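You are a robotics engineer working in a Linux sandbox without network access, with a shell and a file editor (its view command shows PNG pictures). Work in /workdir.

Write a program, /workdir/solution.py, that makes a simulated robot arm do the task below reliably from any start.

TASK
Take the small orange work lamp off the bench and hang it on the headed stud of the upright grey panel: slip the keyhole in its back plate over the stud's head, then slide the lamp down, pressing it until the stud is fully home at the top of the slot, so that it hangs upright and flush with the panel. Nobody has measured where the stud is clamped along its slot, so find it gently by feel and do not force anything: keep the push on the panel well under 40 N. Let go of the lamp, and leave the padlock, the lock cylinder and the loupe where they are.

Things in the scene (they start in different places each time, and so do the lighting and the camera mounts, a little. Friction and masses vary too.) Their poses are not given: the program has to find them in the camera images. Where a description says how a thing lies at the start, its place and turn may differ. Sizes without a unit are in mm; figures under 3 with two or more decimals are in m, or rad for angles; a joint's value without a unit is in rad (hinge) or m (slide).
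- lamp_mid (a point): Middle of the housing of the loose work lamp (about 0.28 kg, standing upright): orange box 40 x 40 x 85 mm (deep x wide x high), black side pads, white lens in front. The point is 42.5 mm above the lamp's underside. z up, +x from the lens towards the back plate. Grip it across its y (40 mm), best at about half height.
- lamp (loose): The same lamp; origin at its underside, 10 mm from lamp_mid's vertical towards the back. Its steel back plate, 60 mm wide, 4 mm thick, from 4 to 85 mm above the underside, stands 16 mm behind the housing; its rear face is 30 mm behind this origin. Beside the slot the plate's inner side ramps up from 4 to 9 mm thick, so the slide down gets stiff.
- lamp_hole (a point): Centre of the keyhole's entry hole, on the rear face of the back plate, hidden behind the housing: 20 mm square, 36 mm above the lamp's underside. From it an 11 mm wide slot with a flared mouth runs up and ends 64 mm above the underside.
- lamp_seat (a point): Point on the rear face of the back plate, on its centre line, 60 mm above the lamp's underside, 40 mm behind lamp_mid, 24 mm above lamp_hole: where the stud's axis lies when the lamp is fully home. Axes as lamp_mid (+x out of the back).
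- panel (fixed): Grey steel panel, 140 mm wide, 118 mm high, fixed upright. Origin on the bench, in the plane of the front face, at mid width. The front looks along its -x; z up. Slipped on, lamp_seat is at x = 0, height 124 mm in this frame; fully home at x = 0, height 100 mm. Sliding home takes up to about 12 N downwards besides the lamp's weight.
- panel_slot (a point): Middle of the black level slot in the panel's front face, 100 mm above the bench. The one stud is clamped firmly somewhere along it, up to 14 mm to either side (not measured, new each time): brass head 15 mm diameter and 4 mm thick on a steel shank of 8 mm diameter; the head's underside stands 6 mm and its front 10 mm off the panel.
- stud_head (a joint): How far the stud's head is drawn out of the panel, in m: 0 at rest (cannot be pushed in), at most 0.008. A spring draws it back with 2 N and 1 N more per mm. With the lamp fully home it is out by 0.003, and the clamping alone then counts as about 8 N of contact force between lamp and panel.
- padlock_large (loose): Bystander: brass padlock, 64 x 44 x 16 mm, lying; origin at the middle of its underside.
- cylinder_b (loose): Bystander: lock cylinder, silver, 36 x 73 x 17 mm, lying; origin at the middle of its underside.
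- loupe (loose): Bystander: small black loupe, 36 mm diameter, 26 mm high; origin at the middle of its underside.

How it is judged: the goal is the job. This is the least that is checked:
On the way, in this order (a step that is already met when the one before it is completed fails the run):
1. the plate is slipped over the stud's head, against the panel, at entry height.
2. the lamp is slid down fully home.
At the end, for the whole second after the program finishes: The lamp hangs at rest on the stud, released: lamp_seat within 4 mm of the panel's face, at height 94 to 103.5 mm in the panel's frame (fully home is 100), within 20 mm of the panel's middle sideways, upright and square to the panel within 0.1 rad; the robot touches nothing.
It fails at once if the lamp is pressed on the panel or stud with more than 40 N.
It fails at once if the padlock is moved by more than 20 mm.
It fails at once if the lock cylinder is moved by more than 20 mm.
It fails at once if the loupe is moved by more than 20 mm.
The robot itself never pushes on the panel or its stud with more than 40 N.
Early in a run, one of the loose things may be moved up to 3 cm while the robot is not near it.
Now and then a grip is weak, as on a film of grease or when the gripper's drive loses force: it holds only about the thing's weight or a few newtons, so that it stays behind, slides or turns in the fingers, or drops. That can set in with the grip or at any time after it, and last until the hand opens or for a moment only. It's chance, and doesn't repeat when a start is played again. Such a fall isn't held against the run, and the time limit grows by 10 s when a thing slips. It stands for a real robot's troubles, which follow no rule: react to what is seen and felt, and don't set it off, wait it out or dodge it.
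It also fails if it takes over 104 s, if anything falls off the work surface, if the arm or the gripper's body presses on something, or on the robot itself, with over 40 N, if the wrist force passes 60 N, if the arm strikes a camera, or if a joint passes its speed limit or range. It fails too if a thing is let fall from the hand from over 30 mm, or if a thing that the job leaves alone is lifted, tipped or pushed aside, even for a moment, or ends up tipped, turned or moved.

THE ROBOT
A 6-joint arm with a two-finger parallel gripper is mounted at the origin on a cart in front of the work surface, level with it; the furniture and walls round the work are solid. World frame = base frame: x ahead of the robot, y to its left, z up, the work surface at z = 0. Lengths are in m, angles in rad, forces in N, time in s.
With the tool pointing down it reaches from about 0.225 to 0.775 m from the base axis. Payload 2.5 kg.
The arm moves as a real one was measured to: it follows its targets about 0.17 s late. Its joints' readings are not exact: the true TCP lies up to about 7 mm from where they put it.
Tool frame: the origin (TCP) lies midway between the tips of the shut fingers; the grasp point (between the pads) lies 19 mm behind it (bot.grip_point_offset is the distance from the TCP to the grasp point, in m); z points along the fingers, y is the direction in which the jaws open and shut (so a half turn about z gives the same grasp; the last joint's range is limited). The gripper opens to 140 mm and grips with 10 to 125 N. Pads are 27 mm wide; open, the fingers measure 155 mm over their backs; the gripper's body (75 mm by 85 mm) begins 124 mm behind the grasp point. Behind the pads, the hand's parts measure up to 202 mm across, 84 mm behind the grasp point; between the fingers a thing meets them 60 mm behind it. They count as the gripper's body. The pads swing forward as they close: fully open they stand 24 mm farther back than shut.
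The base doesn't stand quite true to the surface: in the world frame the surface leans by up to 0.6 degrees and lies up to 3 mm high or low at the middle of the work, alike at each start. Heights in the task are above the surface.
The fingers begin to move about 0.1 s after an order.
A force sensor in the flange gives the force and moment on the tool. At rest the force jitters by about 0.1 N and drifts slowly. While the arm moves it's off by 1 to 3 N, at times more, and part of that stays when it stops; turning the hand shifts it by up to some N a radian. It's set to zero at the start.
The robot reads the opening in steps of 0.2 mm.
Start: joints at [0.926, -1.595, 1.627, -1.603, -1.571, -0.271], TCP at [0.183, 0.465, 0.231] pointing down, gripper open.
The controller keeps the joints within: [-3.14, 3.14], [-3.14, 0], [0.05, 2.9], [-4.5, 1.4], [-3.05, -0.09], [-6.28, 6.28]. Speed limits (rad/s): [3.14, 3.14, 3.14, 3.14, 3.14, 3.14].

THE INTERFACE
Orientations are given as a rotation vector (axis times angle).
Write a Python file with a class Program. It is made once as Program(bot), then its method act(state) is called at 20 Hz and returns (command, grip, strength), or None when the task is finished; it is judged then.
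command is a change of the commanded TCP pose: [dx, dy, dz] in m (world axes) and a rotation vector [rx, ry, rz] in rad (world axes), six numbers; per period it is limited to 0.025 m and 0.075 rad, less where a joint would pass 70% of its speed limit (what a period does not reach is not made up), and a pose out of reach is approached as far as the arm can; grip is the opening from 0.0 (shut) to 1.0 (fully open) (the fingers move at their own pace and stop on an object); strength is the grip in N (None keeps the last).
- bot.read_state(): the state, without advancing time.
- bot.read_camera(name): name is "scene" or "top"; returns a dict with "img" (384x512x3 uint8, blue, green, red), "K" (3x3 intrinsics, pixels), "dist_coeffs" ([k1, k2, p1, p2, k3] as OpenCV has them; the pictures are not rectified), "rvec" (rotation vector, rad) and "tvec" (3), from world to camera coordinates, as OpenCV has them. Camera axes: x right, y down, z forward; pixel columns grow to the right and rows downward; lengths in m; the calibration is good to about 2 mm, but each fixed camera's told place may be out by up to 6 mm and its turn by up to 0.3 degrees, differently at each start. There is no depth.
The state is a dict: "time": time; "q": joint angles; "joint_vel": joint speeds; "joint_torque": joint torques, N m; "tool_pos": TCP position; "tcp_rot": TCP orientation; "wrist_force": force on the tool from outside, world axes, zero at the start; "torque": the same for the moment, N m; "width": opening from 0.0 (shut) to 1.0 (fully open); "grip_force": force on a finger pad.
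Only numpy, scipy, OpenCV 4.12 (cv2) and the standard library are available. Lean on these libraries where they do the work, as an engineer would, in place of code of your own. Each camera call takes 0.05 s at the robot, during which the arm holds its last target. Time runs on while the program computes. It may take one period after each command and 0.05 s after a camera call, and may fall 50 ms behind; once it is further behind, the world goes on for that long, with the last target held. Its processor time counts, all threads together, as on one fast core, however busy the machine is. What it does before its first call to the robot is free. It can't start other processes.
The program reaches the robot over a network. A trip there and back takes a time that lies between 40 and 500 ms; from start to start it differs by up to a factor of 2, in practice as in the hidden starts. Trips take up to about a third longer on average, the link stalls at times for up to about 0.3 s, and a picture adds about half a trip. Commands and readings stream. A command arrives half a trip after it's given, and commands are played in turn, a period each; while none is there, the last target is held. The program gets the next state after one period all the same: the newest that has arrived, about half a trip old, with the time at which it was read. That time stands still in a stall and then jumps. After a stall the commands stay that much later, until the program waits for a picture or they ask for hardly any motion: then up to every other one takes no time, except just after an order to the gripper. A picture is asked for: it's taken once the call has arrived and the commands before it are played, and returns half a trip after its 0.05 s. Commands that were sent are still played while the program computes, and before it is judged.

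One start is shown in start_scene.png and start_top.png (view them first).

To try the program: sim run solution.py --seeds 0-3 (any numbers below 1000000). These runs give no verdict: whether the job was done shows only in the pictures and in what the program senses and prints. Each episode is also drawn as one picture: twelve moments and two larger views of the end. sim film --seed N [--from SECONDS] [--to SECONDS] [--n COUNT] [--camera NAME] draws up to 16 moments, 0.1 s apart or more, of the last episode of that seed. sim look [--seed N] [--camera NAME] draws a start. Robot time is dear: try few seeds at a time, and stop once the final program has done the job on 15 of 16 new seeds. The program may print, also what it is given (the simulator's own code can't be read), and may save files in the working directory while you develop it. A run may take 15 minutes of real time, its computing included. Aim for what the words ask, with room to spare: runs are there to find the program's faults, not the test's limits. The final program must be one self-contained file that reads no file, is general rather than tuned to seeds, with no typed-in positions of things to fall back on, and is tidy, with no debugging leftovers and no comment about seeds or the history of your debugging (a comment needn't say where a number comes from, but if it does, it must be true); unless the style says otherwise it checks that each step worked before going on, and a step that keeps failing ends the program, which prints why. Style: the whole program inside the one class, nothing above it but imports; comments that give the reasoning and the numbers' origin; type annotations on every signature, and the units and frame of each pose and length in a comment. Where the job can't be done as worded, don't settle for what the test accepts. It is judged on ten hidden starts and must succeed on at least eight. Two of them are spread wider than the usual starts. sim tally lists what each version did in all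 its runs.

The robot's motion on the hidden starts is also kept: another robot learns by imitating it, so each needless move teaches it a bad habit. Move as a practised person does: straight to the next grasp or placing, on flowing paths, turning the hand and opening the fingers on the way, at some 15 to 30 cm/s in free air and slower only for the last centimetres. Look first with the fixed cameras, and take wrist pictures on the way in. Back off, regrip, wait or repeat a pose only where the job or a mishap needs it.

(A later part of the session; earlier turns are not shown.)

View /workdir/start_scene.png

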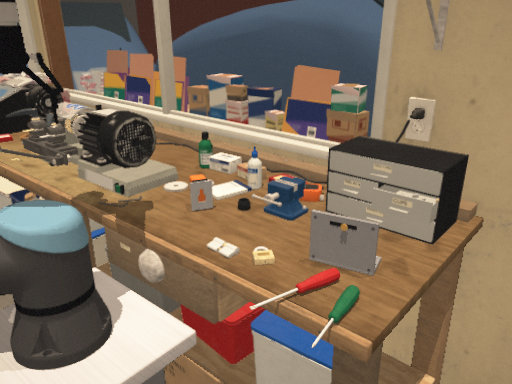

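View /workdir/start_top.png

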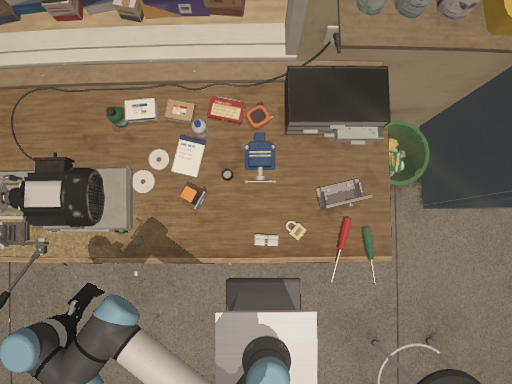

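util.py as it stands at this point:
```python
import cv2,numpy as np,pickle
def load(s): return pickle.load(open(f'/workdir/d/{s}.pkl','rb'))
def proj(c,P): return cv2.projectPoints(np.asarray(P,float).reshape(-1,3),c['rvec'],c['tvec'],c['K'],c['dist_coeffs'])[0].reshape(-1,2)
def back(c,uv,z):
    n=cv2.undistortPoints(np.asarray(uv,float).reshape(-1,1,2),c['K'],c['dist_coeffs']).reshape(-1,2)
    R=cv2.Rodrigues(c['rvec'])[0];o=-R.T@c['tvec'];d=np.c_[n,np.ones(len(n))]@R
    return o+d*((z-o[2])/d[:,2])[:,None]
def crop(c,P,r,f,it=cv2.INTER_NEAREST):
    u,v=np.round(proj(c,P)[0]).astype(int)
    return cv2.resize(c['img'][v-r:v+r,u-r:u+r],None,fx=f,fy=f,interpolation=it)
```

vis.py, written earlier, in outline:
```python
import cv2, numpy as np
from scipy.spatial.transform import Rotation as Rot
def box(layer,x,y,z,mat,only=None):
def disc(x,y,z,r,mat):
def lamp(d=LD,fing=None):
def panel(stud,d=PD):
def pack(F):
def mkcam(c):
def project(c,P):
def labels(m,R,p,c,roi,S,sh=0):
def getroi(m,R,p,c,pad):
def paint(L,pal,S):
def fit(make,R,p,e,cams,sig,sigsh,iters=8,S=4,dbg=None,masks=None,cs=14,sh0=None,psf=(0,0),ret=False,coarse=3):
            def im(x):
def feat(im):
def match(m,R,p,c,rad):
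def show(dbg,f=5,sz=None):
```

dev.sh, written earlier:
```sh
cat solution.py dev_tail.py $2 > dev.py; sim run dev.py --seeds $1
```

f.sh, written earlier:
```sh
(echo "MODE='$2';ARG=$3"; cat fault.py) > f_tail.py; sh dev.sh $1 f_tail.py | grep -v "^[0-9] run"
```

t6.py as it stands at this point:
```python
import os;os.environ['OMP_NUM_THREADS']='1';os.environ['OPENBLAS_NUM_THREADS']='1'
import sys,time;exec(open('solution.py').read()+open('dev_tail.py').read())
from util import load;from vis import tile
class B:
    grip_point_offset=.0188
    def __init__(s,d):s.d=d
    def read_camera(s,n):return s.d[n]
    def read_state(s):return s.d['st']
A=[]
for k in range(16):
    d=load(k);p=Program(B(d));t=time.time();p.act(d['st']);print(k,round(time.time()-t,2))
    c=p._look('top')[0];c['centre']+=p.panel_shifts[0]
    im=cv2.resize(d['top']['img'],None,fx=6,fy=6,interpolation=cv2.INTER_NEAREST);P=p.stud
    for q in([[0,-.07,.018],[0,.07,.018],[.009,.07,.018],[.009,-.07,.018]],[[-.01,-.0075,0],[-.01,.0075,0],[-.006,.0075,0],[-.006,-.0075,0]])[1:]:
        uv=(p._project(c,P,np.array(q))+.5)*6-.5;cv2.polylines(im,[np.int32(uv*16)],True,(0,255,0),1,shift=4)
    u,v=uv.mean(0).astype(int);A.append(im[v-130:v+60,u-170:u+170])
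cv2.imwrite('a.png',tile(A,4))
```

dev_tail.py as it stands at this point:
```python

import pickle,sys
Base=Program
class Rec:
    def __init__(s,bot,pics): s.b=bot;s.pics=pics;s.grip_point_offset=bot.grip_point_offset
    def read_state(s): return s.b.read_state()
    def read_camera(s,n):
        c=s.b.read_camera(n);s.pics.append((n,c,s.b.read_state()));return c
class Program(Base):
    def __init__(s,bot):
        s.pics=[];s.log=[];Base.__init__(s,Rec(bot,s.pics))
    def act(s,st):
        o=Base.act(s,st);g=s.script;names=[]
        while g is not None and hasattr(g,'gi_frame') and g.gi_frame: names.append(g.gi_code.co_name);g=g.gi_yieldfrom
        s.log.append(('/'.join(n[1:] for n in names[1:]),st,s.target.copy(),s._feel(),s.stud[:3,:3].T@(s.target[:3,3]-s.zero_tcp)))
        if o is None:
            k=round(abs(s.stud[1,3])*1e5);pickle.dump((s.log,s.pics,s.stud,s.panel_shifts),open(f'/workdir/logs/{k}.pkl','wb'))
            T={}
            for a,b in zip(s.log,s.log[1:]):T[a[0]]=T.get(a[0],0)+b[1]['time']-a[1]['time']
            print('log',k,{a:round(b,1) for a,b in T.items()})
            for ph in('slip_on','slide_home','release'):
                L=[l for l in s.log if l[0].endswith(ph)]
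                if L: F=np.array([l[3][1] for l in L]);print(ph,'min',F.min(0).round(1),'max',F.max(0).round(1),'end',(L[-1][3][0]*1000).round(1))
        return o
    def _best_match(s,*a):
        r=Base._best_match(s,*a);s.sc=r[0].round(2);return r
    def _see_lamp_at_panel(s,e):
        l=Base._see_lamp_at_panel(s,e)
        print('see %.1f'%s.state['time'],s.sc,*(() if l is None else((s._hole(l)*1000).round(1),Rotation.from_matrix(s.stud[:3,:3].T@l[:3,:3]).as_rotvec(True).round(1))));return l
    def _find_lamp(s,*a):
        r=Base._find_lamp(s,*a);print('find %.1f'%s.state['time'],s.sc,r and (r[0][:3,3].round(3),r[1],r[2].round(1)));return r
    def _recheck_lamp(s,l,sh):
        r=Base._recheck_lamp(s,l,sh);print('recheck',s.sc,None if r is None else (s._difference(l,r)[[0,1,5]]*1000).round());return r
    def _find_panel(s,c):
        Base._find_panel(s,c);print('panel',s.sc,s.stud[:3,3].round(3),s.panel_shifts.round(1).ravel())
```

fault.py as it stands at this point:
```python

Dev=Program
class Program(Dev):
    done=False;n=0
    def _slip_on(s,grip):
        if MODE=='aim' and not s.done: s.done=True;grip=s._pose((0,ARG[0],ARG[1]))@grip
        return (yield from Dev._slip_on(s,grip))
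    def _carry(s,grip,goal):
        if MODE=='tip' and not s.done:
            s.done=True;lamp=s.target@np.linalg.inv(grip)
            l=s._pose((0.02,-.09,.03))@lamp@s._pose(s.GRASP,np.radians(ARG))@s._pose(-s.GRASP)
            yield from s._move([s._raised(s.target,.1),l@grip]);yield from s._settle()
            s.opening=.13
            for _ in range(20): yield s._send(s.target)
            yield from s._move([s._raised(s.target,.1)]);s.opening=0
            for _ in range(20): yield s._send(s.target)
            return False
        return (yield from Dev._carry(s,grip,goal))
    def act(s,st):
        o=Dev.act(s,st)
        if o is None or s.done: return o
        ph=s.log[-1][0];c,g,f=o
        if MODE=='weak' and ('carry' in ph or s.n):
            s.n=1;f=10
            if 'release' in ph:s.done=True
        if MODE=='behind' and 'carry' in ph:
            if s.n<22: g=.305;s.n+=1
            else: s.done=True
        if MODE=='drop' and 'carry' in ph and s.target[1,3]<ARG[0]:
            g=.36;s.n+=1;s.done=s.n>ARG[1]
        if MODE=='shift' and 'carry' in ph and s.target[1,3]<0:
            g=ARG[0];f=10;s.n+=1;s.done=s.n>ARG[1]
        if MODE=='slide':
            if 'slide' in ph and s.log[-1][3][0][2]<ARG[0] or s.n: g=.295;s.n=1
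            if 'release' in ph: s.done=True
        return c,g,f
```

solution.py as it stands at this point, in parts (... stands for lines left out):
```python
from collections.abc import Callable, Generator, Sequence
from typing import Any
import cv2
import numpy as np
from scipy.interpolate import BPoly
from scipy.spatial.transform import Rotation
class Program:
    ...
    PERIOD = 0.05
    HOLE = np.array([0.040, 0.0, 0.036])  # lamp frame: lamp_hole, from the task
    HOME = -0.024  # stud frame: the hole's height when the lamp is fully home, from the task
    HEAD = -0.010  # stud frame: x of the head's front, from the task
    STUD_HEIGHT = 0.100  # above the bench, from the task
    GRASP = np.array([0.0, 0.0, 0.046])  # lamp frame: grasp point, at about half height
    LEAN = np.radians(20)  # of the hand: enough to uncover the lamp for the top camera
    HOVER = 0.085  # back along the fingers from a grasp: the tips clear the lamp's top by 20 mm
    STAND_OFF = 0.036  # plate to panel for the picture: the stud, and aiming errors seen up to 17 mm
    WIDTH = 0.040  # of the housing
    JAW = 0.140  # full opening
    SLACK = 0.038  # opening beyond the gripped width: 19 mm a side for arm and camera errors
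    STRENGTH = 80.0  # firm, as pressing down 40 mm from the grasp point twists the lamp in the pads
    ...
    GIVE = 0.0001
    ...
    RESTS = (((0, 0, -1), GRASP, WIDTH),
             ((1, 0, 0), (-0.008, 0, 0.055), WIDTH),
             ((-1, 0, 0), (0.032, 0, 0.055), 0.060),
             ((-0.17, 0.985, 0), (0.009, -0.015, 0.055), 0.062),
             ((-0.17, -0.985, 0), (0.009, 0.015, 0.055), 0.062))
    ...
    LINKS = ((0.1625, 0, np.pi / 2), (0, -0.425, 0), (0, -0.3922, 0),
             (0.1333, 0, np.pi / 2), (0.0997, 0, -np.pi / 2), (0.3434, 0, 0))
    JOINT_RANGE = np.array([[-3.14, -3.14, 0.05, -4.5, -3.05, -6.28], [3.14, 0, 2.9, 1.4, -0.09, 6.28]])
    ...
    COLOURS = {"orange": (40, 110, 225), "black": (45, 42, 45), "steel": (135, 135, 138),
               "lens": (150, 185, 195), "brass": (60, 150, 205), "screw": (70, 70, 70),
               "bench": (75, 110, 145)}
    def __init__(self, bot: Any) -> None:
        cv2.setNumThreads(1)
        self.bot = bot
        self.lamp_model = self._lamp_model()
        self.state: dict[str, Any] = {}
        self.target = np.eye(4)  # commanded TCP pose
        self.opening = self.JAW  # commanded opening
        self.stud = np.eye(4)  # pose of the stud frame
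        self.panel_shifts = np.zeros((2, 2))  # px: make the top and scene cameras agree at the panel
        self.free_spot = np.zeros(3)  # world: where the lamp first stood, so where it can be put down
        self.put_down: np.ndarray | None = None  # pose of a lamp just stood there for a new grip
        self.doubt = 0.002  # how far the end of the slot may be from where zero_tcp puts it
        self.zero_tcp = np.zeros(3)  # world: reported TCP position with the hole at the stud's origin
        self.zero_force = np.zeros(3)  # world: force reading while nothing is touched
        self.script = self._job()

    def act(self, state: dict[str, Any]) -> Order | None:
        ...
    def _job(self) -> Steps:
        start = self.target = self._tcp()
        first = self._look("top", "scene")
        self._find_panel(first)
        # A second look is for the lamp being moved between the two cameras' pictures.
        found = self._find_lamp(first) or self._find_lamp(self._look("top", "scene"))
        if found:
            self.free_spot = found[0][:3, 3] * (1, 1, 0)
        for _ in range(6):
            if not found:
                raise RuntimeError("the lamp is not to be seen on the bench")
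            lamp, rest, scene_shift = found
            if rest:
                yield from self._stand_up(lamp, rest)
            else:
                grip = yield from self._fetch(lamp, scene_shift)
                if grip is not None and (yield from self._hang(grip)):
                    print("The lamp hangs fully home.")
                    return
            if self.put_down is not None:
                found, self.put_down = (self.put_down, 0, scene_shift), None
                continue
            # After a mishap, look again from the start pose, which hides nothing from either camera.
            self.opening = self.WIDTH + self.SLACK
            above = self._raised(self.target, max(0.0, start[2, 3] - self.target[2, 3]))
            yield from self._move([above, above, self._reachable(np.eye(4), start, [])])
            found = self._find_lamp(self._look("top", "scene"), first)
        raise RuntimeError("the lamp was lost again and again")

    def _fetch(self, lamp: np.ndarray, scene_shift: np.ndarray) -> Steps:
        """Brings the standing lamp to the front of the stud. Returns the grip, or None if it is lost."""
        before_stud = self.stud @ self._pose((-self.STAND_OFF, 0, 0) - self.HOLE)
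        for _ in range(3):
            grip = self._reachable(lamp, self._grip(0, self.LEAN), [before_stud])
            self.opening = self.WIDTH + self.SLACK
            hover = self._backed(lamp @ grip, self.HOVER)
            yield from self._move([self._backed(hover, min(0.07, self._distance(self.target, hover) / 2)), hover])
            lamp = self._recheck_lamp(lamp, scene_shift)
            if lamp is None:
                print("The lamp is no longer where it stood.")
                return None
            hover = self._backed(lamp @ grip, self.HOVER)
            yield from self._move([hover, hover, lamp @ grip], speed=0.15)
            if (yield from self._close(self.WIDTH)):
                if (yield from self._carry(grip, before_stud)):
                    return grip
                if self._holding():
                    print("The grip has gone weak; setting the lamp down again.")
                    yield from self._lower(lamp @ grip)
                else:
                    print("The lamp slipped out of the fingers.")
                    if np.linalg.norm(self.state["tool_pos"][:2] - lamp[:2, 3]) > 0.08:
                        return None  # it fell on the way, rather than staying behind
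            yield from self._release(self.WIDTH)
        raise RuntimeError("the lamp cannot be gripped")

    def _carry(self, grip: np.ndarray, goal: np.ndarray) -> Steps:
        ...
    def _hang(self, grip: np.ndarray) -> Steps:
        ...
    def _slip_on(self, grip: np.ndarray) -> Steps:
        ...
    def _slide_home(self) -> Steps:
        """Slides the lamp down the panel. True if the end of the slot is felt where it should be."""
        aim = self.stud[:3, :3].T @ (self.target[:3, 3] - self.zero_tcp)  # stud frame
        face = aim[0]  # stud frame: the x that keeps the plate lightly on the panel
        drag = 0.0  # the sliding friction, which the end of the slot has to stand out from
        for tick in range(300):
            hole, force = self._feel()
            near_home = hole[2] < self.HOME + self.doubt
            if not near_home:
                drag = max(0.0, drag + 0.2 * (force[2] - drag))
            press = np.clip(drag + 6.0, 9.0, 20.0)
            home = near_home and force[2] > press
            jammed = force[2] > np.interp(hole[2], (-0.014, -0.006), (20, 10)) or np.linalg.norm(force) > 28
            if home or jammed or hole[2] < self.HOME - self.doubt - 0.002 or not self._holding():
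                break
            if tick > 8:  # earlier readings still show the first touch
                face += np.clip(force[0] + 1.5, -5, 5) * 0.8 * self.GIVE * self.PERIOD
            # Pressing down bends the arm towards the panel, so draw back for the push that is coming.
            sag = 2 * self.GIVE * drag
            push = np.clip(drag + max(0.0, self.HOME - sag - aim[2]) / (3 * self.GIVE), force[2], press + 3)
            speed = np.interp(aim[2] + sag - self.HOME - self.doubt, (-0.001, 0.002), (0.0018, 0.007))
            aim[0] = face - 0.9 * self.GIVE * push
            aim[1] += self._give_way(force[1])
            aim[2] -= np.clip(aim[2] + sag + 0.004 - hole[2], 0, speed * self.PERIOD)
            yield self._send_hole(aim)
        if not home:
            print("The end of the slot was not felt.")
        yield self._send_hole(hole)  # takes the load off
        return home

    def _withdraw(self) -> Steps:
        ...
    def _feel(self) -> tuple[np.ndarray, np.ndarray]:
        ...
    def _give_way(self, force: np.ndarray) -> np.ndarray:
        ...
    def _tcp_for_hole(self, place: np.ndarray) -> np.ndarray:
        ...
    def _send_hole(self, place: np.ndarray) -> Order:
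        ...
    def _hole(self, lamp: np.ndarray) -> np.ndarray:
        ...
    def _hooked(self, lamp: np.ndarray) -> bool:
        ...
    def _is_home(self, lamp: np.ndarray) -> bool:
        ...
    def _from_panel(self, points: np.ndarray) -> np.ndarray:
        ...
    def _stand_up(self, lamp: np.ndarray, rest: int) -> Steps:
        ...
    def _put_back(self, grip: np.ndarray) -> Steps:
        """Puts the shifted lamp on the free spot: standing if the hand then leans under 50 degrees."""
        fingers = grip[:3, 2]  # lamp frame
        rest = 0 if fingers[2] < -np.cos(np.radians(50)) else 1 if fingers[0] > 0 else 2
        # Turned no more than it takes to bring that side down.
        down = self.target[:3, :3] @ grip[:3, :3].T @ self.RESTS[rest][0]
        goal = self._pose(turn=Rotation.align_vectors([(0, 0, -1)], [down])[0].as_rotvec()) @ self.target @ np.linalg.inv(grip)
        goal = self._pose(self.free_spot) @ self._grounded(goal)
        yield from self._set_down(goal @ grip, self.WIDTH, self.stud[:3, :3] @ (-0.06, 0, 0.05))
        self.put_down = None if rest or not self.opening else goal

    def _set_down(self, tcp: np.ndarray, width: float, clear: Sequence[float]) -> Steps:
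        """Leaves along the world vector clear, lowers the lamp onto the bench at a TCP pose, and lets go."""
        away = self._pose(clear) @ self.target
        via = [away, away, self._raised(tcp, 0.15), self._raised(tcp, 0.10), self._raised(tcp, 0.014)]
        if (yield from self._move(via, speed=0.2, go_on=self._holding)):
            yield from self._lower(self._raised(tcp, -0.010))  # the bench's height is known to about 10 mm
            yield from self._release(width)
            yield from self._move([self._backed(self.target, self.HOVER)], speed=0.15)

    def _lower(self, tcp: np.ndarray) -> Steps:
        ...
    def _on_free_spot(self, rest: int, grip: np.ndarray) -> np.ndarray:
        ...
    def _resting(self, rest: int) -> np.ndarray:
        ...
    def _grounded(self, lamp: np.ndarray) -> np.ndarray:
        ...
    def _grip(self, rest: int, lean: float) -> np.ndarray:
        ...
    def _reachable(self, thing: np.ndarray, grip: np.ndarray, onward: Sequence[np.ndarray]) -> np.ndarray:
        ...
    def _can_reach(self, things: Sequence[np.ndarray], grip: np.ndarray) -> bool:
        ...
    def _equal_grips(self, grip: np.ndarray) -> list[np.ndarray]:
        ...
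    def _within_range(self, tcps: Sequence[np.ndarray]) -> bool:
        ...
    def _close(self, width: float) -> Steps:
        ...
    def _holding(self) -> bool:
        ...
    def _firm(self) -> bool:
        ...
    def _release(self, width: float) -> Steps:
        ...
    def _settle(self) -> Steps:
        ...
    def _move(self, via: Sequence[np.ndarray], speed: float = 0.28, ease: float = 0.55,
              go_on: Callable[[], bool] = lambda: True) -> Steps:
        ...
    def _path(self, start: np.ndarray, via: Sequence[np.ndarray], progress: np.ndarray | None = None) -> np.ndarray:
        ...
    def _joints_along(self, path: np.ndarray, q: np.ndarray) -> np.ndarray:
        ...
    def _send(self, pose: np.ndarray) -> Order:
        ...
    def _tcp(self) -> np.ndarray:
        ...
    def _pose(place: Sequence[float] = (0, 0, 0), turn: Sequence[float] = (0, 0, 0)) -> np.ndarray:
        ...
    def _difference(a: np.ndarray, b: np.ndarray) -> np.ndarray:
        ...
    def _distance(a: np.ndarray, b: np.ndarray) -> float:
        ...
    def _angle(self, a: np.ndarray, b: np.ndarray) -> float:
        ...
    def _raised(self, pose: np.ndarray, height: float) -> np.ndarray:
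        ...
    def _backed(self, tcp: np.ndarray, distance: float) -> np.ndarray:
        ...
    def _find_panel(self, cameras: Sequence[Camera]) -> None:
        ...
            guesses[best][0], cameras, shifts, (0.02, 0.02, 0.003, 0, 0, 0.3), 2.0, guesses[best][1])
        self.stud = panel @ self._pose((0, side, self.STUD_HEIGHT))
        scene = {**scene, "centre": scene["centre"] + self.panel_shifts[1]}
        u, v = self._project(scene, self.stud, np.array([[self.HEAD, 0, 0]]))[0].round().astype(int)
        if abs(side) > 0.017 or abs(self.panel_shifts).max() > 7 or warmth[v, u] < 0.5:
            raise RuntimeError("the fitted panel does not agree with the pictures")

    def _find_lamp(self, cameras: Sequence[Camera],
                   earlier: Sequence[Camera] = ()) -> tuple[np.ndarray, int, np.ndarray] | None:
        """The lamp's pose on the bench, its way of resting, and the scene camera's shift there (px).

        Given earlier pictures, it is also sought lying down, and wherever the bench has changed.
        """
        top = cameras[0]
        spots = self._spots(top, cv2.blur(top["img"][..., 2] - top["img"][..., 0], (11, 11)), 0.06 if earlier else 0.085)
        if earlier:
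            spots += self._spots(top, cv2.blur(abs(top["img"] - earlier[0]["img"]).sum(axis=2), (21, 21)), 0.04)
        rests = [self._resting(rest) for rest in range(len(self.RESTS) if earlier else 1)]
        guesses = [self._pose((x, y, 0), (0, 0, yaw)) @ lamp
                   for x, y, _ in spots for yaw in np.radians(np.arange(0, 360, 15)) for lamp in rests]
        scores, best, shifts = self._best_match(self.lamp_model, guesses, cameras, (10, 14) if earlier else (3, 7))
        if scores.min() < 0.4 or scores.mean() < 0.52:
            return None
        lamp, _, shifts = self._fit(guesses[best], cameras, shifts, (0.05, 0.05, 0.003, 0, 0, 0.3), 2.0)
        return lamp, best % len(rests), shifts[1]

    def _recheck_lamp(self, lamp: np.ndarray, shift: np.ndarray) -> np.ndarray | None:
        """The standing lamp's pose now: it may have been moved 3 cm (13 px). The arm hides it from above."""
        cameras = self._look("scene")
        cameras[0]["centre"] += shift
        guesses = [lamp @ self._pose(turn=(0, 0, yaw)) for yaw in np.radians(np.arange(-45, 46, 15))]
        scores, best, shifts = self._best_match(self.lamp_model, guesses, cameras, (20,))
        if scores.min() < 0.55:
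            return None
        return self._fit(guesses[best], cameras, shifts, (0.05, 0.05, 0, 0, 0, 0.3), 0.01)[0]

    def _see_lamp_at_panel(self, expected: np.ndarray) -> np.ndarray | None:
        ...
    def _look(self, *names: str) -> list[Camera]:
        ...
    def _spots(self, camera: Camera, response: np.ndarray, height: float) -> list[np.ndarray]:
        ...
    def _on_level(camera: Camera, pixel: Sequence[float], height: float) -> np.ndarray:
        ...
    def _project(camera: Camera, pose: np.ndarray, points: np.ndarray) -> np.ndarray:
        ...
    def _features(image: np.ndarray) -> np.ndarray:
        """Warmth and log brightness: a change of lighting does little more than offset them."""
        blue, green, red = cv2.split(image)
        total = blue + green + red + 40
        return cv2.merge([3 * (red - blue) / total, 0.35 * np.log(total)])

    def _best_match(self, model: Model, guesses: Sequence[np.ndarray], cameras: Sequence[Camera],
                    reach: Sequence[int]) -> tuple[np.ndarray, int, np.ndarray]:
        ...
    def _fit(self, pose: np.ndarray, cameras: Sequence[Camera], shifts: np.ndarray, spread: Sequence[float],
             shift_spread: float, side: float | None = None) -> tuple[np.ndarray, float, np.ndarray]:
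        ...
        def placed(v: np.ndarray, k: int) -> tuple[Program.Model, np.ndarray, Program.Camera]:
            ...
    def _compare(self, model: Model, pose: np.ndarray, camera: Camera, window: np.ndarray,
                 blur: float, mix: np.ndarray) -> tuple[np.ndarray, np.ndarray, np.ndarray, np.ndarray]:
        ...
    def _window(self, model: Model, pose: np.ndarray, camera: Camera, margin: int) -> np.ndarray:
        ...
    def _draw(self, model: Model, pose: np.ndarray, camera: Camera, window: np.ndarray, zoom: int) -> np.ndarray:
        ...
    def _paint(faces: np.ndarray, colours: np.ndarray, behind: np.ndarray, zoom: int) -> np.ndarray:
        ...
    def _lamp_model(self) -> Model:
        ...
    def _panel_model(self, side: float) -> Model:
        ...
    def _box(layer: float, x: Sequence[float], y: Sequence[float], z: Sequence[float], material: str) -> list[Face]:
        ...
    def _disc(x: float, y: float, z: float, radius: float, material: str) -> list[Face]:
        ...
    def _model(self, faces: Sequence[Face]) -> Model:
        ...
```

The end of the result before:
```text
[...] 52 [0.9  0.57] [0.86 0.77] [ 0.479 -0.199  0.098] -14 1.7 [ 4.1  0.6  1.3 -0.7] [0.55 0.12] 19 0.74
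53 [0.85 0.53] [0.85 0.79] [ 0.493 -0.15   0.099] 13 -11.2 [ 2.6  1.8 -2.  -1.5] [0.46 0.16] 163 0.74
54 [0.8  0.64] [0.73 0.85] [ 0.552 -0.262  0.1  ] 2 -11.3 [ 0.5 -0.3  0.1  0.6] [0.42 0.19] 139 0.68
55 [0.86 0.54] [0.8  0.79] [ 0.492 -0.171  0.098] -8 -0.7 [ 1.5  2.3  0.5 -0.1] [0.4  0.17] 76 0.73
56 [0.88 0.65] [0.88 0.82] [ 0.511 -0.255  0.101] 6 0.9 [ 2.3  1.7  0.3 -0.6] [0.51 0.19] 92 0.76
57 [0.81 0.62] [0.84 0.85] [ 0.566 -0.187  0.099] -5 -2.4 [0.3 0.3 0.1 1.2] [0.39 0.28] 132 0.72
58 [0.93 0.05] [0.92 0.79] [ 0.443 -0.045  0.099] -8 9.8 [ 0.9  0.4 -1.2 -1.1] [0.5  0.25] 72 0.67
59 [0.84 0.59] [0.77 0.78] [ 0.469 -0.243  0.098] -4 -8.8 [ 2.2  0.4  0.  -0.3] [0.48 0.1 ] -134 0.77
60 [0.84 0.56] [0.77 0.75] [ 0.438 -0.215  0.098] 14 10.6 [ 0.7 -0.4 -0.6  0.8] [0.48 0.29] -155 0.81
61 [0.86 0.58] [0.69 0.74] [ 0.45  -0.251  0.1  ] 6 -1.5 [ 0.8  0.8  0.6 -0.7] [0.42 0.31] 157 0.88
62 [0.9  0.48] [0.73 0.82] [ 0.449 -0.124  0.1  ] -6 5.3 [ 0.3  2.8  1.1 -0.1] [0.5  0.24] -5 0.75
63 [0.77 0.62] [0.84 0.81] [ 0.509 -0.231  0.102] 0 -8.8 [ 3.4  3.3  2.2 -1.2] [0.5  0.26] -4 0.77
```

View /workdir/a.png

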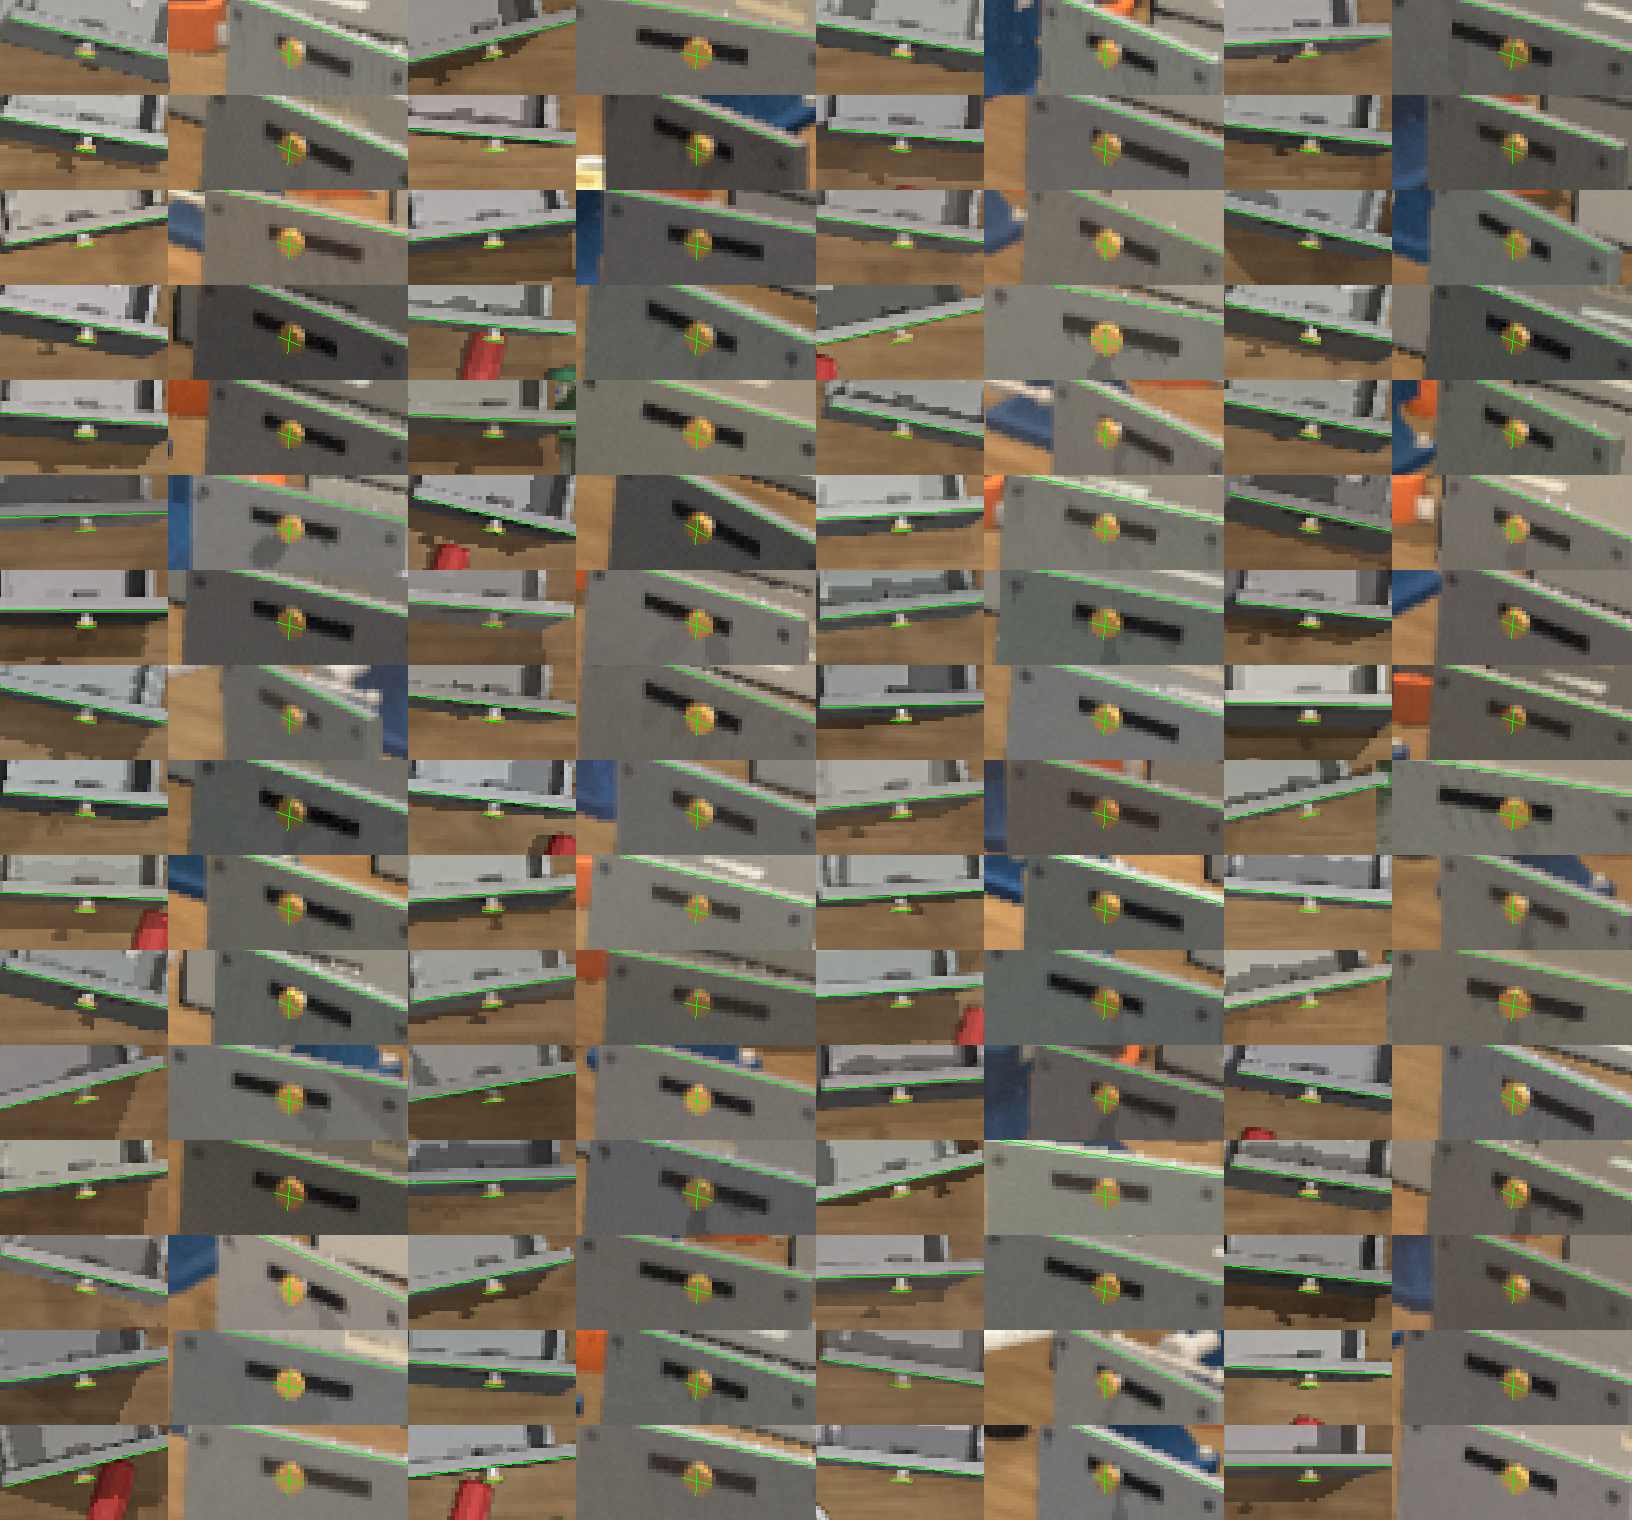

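```bash
cd /workdir; cat > t10.py <<'E'
import os;os.environ['OMP_NUM_THREADS']='1';os.environ['OPENBLAS_NUM_THREADS']='1'
import sys,time;exec(open('solution.py').read())
from util import load;from vis import tile
class B:
    grip_point_offset=.0188
    def __init__(s,d):s.d=d
    def read_camera(s,n):return s.d[n]
    def read_state(s):return s.d['st']
A=[]
for k in map(int,sys.argv[1:]):
    p=Program(B(load(k)));cams=p._look('top','scene');f=p._fit;fs=[]
    p._fit=lambda *a:(lambda r:(fs.append((a,r)),r)[1])(f(*a));p._find_panel(cams);a,(pose,side,sh)=fs[0];m=p._panel_model(side)
    print(k,a[2],a[-1],np.degrees(np.arctan2(a[0][1,0],a[0][0,0])),side)
    for c,s in zip(cams,sh):
        c={**c,'centre':c['centre']+s};w=p._window(m,pose,c,5);col,bh,r,wt=p._compare(m,pose,c,w,.6,np.eye(3));I=c['img'][w[1]:w[3],w[0]:w[2]]
        A.append(cv2.resize(np.hstack([I,p._paint(p._draw(m,pose,c,w,4),col,bh,4),np.dstack([wt.reshape(I.shape[:2])*255]*3)]).astype(np.uint8),None,fx=4,fy=4,interpolation=0))
cv2.imwrite('a.png',tile(A,2))
E
python3 t10.py 52 58 28
```

View /workdir/a.png

```text
52 [[2. 1.]
 [0. 0.]] 0.0 -18.0 0.0016593878200228181
58 [[3. 2.]
 [0. 0.]] 0.009 -9.0 0.00979000153292004
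28 [[-5. -1.]
 [ 0.  0.]] 0.0 -9.0 -0.012855232236003022
```

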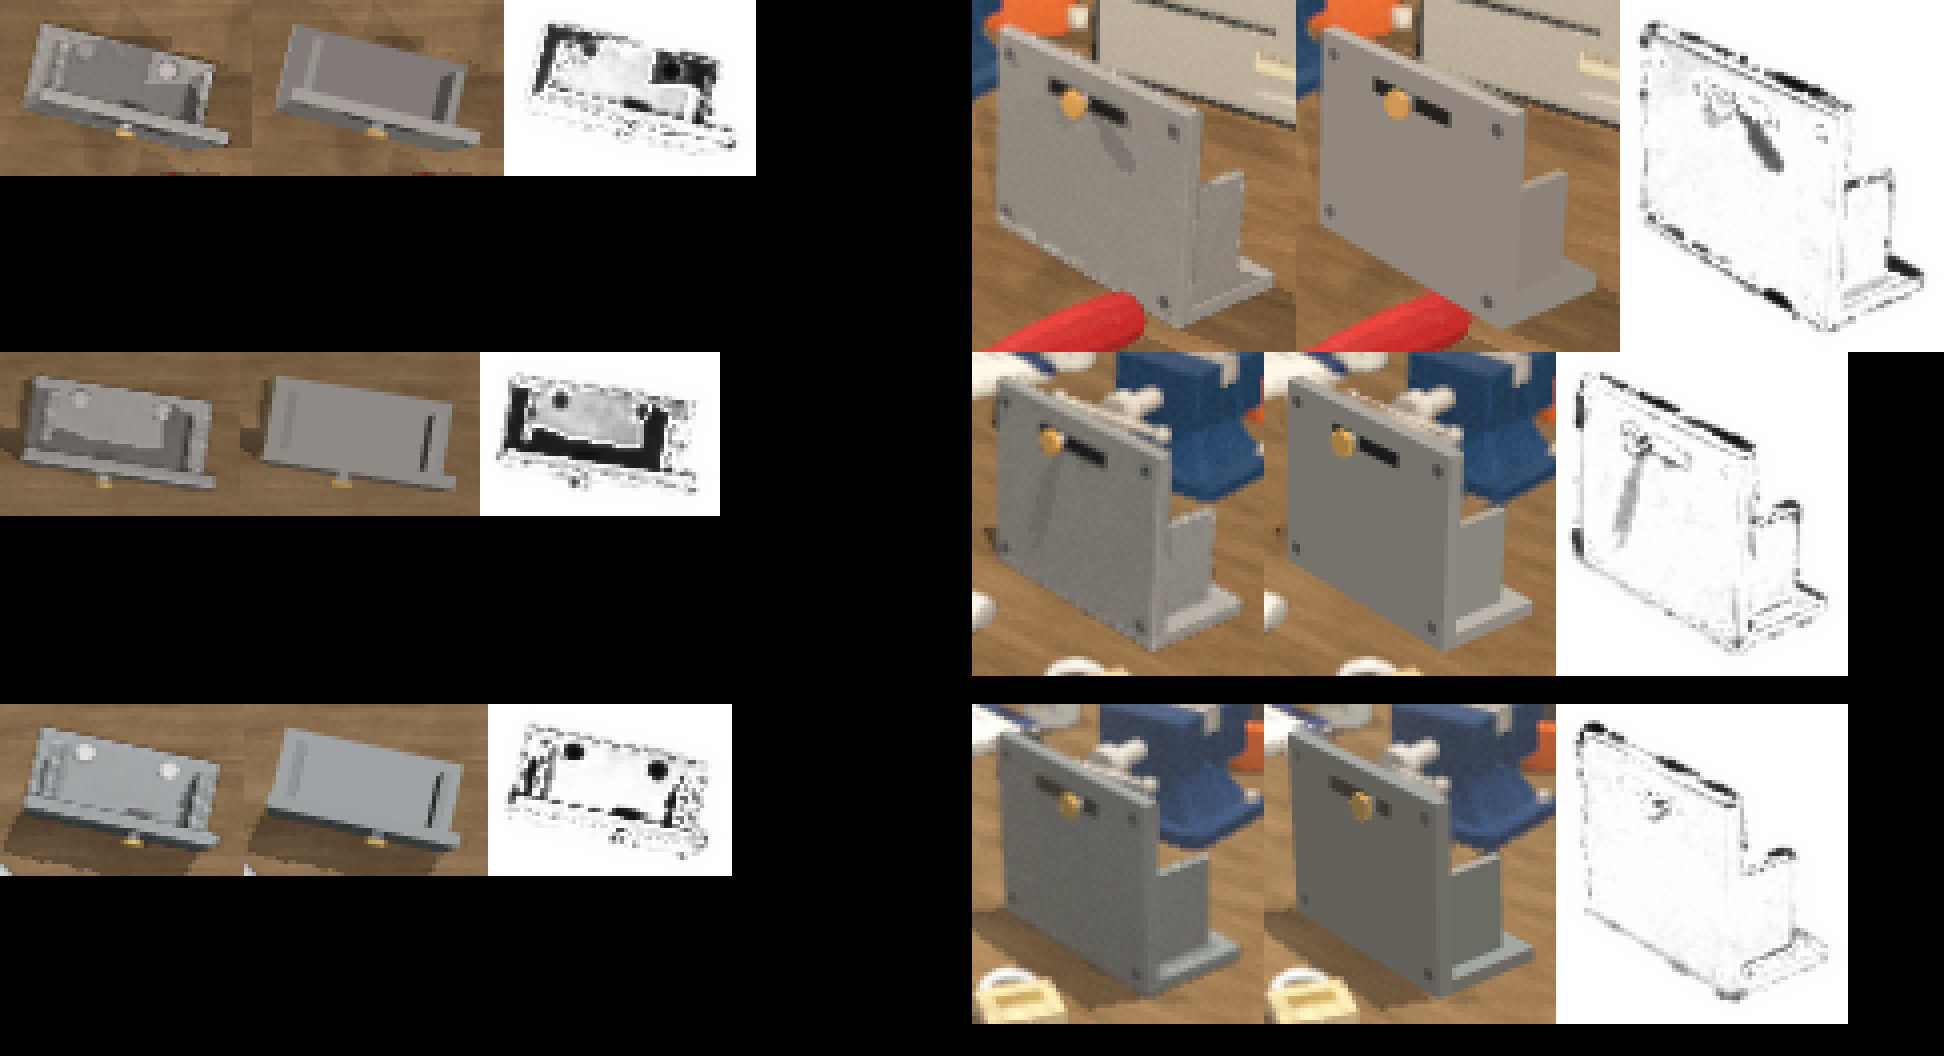

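```bash
cd /workdir; cat o0 o16 o32 o48 > old.txt; python3 - <<'E'
s=open('solution.py').read()
def rep(a,b):
    global s
    assert s.count(a)==1,a
    s=s.replace(a,b)
rep('''        return cv2.merge([3 * (red - blue) / total, 0.35 * np.log(total)])''','''        warmth = 3 * (red - blue) / total
        # Blue counts as mildly warm: it is background, as the bench is, and must not pass for steel.
        return cv2.merge([np.maximum(warmth, -0.5 * warmth), 0.35 * np.log(total)])''')
rep('''jammed = force[2] > np.interp(hole[2], (-0.014, -0.006), (20, 10)) or''','''jammed = force[2] > min(drag + 9.0, 22.0) or''')
rep('''            press = np.clip(drag + 6.0, 9.0, 20.0)
''','''            # The task's 12 N of sliding, the lamp's 3 N and a clear step on top come to about 20 N.
            press = np.clip(drag + 6.0, 9.0, 20.0)
''')
rep('''        yield from self._set_down(goal @ grip, self.WIDTH, self.stud[:3, :3] @ (-0.06, 0, 0.05))
        self.put_down = None if rest or not self.opening else goal
''','''        if (yield from self._set_down(goal @ grip, self.WIDTH, self.stud[:3, :3] @ (-0.06, 0, 0.05))) and not rest:
            self.put_down = goal
''')
rep('''        if (yield from self._move(via, speed=0.2, go_on=self._holding)):
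            yield from self._lower(self._raised(tcp, -0.010))  # the bench's height is known to about 10 mm
            yield from self._release(width)
            yield from self._move([self._backed(self.target, self.HOVER)], speed=0.15)
''','''        if not (yield from self._move(via, speed=0.2, go_on=self._holding)):
            return False
        yield from self._lower(self._raised(tcp, -0.010))  # the task allows 7 mm for the arm and 3 for the bench
        yield from self._release(width)
        return (yield from self._move([self._backed(self.target, self.HOVER)], speed=0.15))
''')
rep('''"""Leaves along the world vector clear, lowers the lamp onto the bench at a TCP pose, and lets go."""''','''"""Leaves along the world vector clear and sets the lamp down at a TCP pose. False if it slips out."""''')
# scene shift and score live with the program
rep('''        self.free_spot = np''','''        self.lamp_shift = np.zeros(2)  # px: the scene camera's shift where the lamp was found
        self.lamp_score = 0.0  # how well the lamp matched in the scene picture there
        self.free_spot = np''')
rep('''        # A second look is for the lamp being moved between the two cameras' pictures.
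        found = self._find_lamp(first) or self._find_lamp(self._look("top", "scene"))
''','''        found = self._find_lamp(first)
''')
rep("lamp, rest, scene_shift = found","lamp, rest = found")
rep("self._fetch(lamp, scene_shift)","self._fetch(lamp)")
rep("(self.put_down, 0, scene_shift)","(self.put_down, 0)")
rep("def _fetch(self, lamp: np.ndarray, scene_shift: np.ndarray)","def _fetch(self, lamp: np.ndarray)")
rep("self._recheck_lamp(lamp, scene_shift)","self._recheck_lamp(lamp)")
rep('''    def _find_lamp(self, cameras: Sequence[Camera],
                   earlier: Sequence[Camera] = ()) -> tuple[np.ndarray, int, np.ndarray] | None:
        """The lamp's pose on the bench, its way of resting, and the scene camera's shift there (px).
''','''    def _find_lamp(self, cameras: Sequence[Camera], earlier: Sequence[Camera] = ()) -> tuple[np.ndarray, int] | None:
        """The lamp's pose on the bench and its index in RESTS, from the top and scene pictures.
''')
rep("if scores.min() < 0.4 or scores.mean() < 0.52:","if scores.mean() < 0.5:")
rep('''        return lamp, best % len(rests), shifts[1]''','''        self.lamp_shift, self.lamp_score = shifts[1], scores[1]
        return lamp, best % len(rests)''')
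rep("def _recheck_lamp(self, lamp: np.ndarray, shift: np.ndarray)","def _recheck_lamp(self, lamp: np.ndarray)")
rep('cameras[0]["centre"] += shift','cameras[0]["centre"] += self.lamp_shift')
rep("if scores.min() < 0.55:","if scores[0] < 0.65 * self.lamp_score:")
open('solution.py','w').write(s)
s=open('dev_tail.py').read()
s=s.replace("r[1],r[2].round(1)","r[1]").replace("(s,l,sh)","(s,l)");open('dev_tail.py','w').write(s)
s=open('fault.py').read()
s=s.replace("if s.n<22: g=.305;s.n+=1","if s.n<18: g=.305;s.n+=1").replace("def _carry(s,grip,goal):","def _firm(s): return MODE=='behind' or Dev._firm(s)\n    def _carry(s,grip,goal):").replace("if s.n<18","if s.n<18 and not s.done")
s=s.replace("    def _slip_on(s,grip):\n","    def _slip_on(s,grip):\n        if MODE=='miss' and not s.done: s.done=True;grip=s._pose((0,ARG[0],ARG[1]))@grip\n")
open('fault.py','w').write(s)
E
for i in 0 16 32 48; do python3 t9.py $i $((i+16)) > o$i & done; wait; cat o0 o16 o32 o48 > new.txt; python3 - <<'E'
import re,numpy as np
np.set_printoptions(linewidth=200,suppress=True)
a,b=[np.array([[float(x) for x in re.findall(r'-?\d+\.?\d*',l)] for l in open(f)]) for f in('old.txt','new.txt')]
print(b[:,1:5].min(0),abs(a-b).max(0))
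E
sh f.sh 30 behind 0; sh f.sh 58 tip "(-65,0,0)"; sh f.sh 31 miss "(.014,0)"; sh dev.sh 28
```

```text
[0.55 0.54 0.57 0.67] [0.    0.05  0.69  0.02  0.01  0.001 0.002 0.001 1.    0.4   0.3   0.4   0.5   0.8   0.    0.    0.    0.6  ]
seed 30: ran (31.59 s, 1.97 s of it while the program computed)
  peaks (forces smoothed over 0.04 s; joint_speed as a share of its limit): {'wrist_N': 8.29, 'joint_speed': 0.56}
  printed:
    panel [0.83 0.63] [ 0.499 -0.257  0.099] [ 1.9  2.4  0.9 -0.5]
    find 0.5 [0.84 0.78] (array([ 0.443,  0.109, -0.001]), 0)
    recheck [0.84] [ 0.  0. -4.]
    The lamp slipped out of the fingers.
    find 10.3 [0.87 0.8 ] (array([ 0.436,  0.105, -0.001]), 0)
    recheck [0.84] [ 1.  0. -9.]
    see 18.4 [0.62 0.53] [-33.3   5.2   0.5] [ 0.6 -0.2  0.1]
    see 30.0 [0.74 0.74] [  0.3   0.2 -23.7] [ 0.8 -1.6  0.5]
    The lamp hangs fully home.
    log 25737 {'fetch/move': 9.9, 'fetch/close': 1.1, 'fetch/carry/carry/move': 3.4, 'move': 3.0, 'hang/settle': 0.4, 'hang/slip_on/slip_on/move': 1.6, 'hang/slip_on/slip_on': 3.5, 'hang/slide_home': 5.1, 'hang/release': 0.4, 'hang/move': 1.1}
    slip_on min [-2.8 -0.4 -0.4] max [0.6 0.7 0.6] end [-0.5 -0.  -0.1]
    slide_home min [-6.7 -1.   0.1] max [0.7 1.9 9.1] end [ -0.5  -0.3 -24.8]
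    release min [-3.8  1.2  3.4] max [-1.2  2.4 10.8] end [ -0.5  -0.3 -24.6]
seed 30 drawn, picture: /workdir/pics/film_99_30.png
seed 58: ran (55.78 s, 2.77 s of it while the program computed)
  peaks (forces smoothed over 0.04 s; joint_speed as a share of its limit): {'wrist_N': 33.06, 'joint_speed': 0.58}
  printed:
    panel [0.93 0.74] [ 0.443 -0.045  0.099] [ 1.   0.3 -1.  -1.3]
    find 0.7 [0.92 0.79] (array([0.497, 0.251, 0.001]), 0)
    recheck [0.81] [ -5. -16.  -6.]
    The lamp slipped out of the fingers.
    find 14.0 [0.69 0.78] (array([0.544, 0.194, 0.04 ]), 1)
    The lamp has fallen over; picking it up.
    find 33.8 [0.86 0.85] (array([0.502, 0.247, 0.   ]), 0)
    recheck [0.84] [0. 1. 1.]
    see 42.5 [0.79 0.53] [-31.2   3.6  -1.5] [0.5 0.4 0.3]
    see 54.1 [0.8  0.79] [  0.3   1.2 -24. ] [ 1.5 -1.7  0.1]
    The lamp hangs fully home.
    log 4457 {'fetch/move': 10.2, 'fetch/close': 1.3, 'fetch/carry/move': 2.9, 'fetch/carry/settle': 0.4, 'fetch/carry': 2.0, 'move': 4.7, 'stand_up/move': 4.7, 'stand_up/lower/settle': 0.4, 'stand_up/lower/move': 2.5, 'stand_up/close': 0.7, 'stand_up/set_down/move': 3.6, 'stand_up/set_down/lower/settle': 0.4, 'stand_up/set_down/lower/move': 4.3, 'stand_up/set_down/lower': 0.1, 'stand_up/set_down/release': 0.6, 'fetch/carry/carry/move': 2.4, 'hang/settle': 0.5, 'hang/slip_on/slip_on/move': 1.6, 'hang/slip_on/slip_on': 3.4, 'hang/slide_home': 5.0, 'hang/release': 0.5, 'hang/move': 1.1}
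    slip_on min [-2.8 -0.4 -0.7] max [0.6 0.4 0.3] end [-0.8 -0.  -0.1]
    slide_home min [-8.6 -0.7 -1. ] max [ 2.2  1.2 10.2] end [ -0.8  -0.1 -24.6]
    release min [-9.4 -3.3 -4.8] max [ 2.1  4.7 30.3] end [ -0.8  -0.1 -24.5]
seed 58 drawn, picture: /workdir/pics/film_100_58.png
seed 31: ran (102.57 s, 6.59 s of it while the program computed)
  peaks (forces smoothed over 0.04 s; joint_speed as a share of its limit): {'wrist_N': 24.73, 'joint_speed': 0.51}
  printed:
    panel [0.76 0.56] [ 0.589 -0.167  0.101] [ 1.2  0.2 -0.5  0.1]
    find 0.6 [0.63 0.67] (array([0.461, 0.044, 0.   ]), 0)
    recheck [0.71] [-16.   7. -14.]
    see 8.9 [0.47 0.6 ] [ -4.9  26.7 -18.9] [-0.4  1.9  0. ]
    see 14.3 [0.52 0.59] [ -7.6  48.7 -18.1] [-0.9  5.4  0. ]
    see 17.6 [0.49 0.57] [-25.5  59.4 -23.6] [-1.1  3.6  0.3]
    The lamp has shifted in the fingers; putting it down for a new grip.
    recheck [0.35] None
    The lamp is no longer where it stood.
    find 31.1 [0.68 0.81] (array([ 0.428, -0.006,  0.04 ]), 1)
    The lamp has fallen over; picking it up.
    find 50.1 [0.67 0.71] (array([0.463, 0.041, 0.   ]), 0)
    recheck [0.74] [-0.  0. 32.]
    see 58.8 [0.45 0.61] [ -4.7  26.5 -18.3] [-0.4  1.5 -0.2]
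    see 64.0 [0.51 0.6 ] [ -7.3  49.2 -18.7] [-0.8  5.1 -0. ]
    see 67.3 [0.48 0.56] [-13.7  69.  -33.5] [-0.8  6.3  0.1]
    The lamp has shifted in the fingers; putting it down for a new grip.
    recheck [0.26] None
    The lamp is no longer where it stood.
    find 80.9 [0.65 0.81] (array([ 0.41 , -0.019,  0.04 ]), 1)
    The lamp has fallen over; picking it up.
    find 99.8 [0.5  0.75] (array([0.459, 0.092, 0.04 ]), 1)
    Stopped: the lamp was lost again and again.
    log 16710 {'fetch/move': 13.0, 'fetch/close': 1.1, 'fetch/carry/carry/move': 3.9, 'hang/settle': 1.9, 'hang/withdraw/move': 16.1, 'hang/put_back/set_down/move': 7.8, 'hang/put_back/set_down/lower/settle': 0.8, 'hang/put_back/set_down/lower/move': 9.8, 'hang/put_back/set_down/release': 1.0, 'move': 11.3, 'stand_up/move': 11.2, 'stand_up/lower/settle': 0.7, 'stand_up/lower/move': 5.0, 'stand_up/close': 1.1, 'stand_up/set_down/move': 7.2, 'stand_up/set_down/lower/settle': 0.7, 'stand_up/set_down/lower/move': 5.5, 'stand_up/set_down/lower': 0.1, 'stand_up/set_down/release': 1.0}
    release min [-6.3 -4.8 -2.4] max [-0.2 -0.2 26.7] end [ -13.7  269.1 -114. ]
seed 31 drawn, picture: /workdir/pics/film_101_31.png
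seed 28: ran (21.67 s, 1.18 s of it while the program computed)
  peaks (forces smoothed over 0.04 s; joint_speed as a share of its limit): {'wrist_N': 11.19, 'joint_speed': 0.57}
  printed:
    panel [0.85 0.6 ] [ 0.442 -0.057  0.099] [0.5 0.4 1.2 1. ]
    find 0.7 [0.83 0.77] (array([ 0.506,  0.275, -0.001]), 0)
    recheck [0.78] [ 0.  0. -4.]
    see 8.8 [0.66 0.55] [-33.2   8.6   1.2] [ 0.7  0.  -0.1]
    see 20.1 [0.74 0.75] [ -0.2   1.4 -23.6] [ 1.6 -1.2  0.5]
    The lamp hangs fully home.
    log 5677 {'fetch/move': 4.8, 'fetch/close': 0.6, 'fetch/carry/move': 2.1, 'hang/settle': 0.4, 'hang/slip_on/move': 1.7, 'hang/slip_on': 3.3, 'hang/slide_home': 4.7, 'hang/release': 0.5, 'hang/move': 1.1}
    slip_on min [-2.4 -0.9 -0.6] max [0.4 0.1 0.3] end [-0.8 -0.  -0.1]
    slide_home min [-8.7 -1.1 -0.6] max [1.  0.4 9.3] end [ -0.8  -0.1 -24.1]
    release min [-7.7 -0.4  4.9] max [-2.9  0.8  9.4] end [ -0.8  -0.1 -24. ]
seed 28 drawn, picture: /workdir/pics/film_102_28.png
1 run
```

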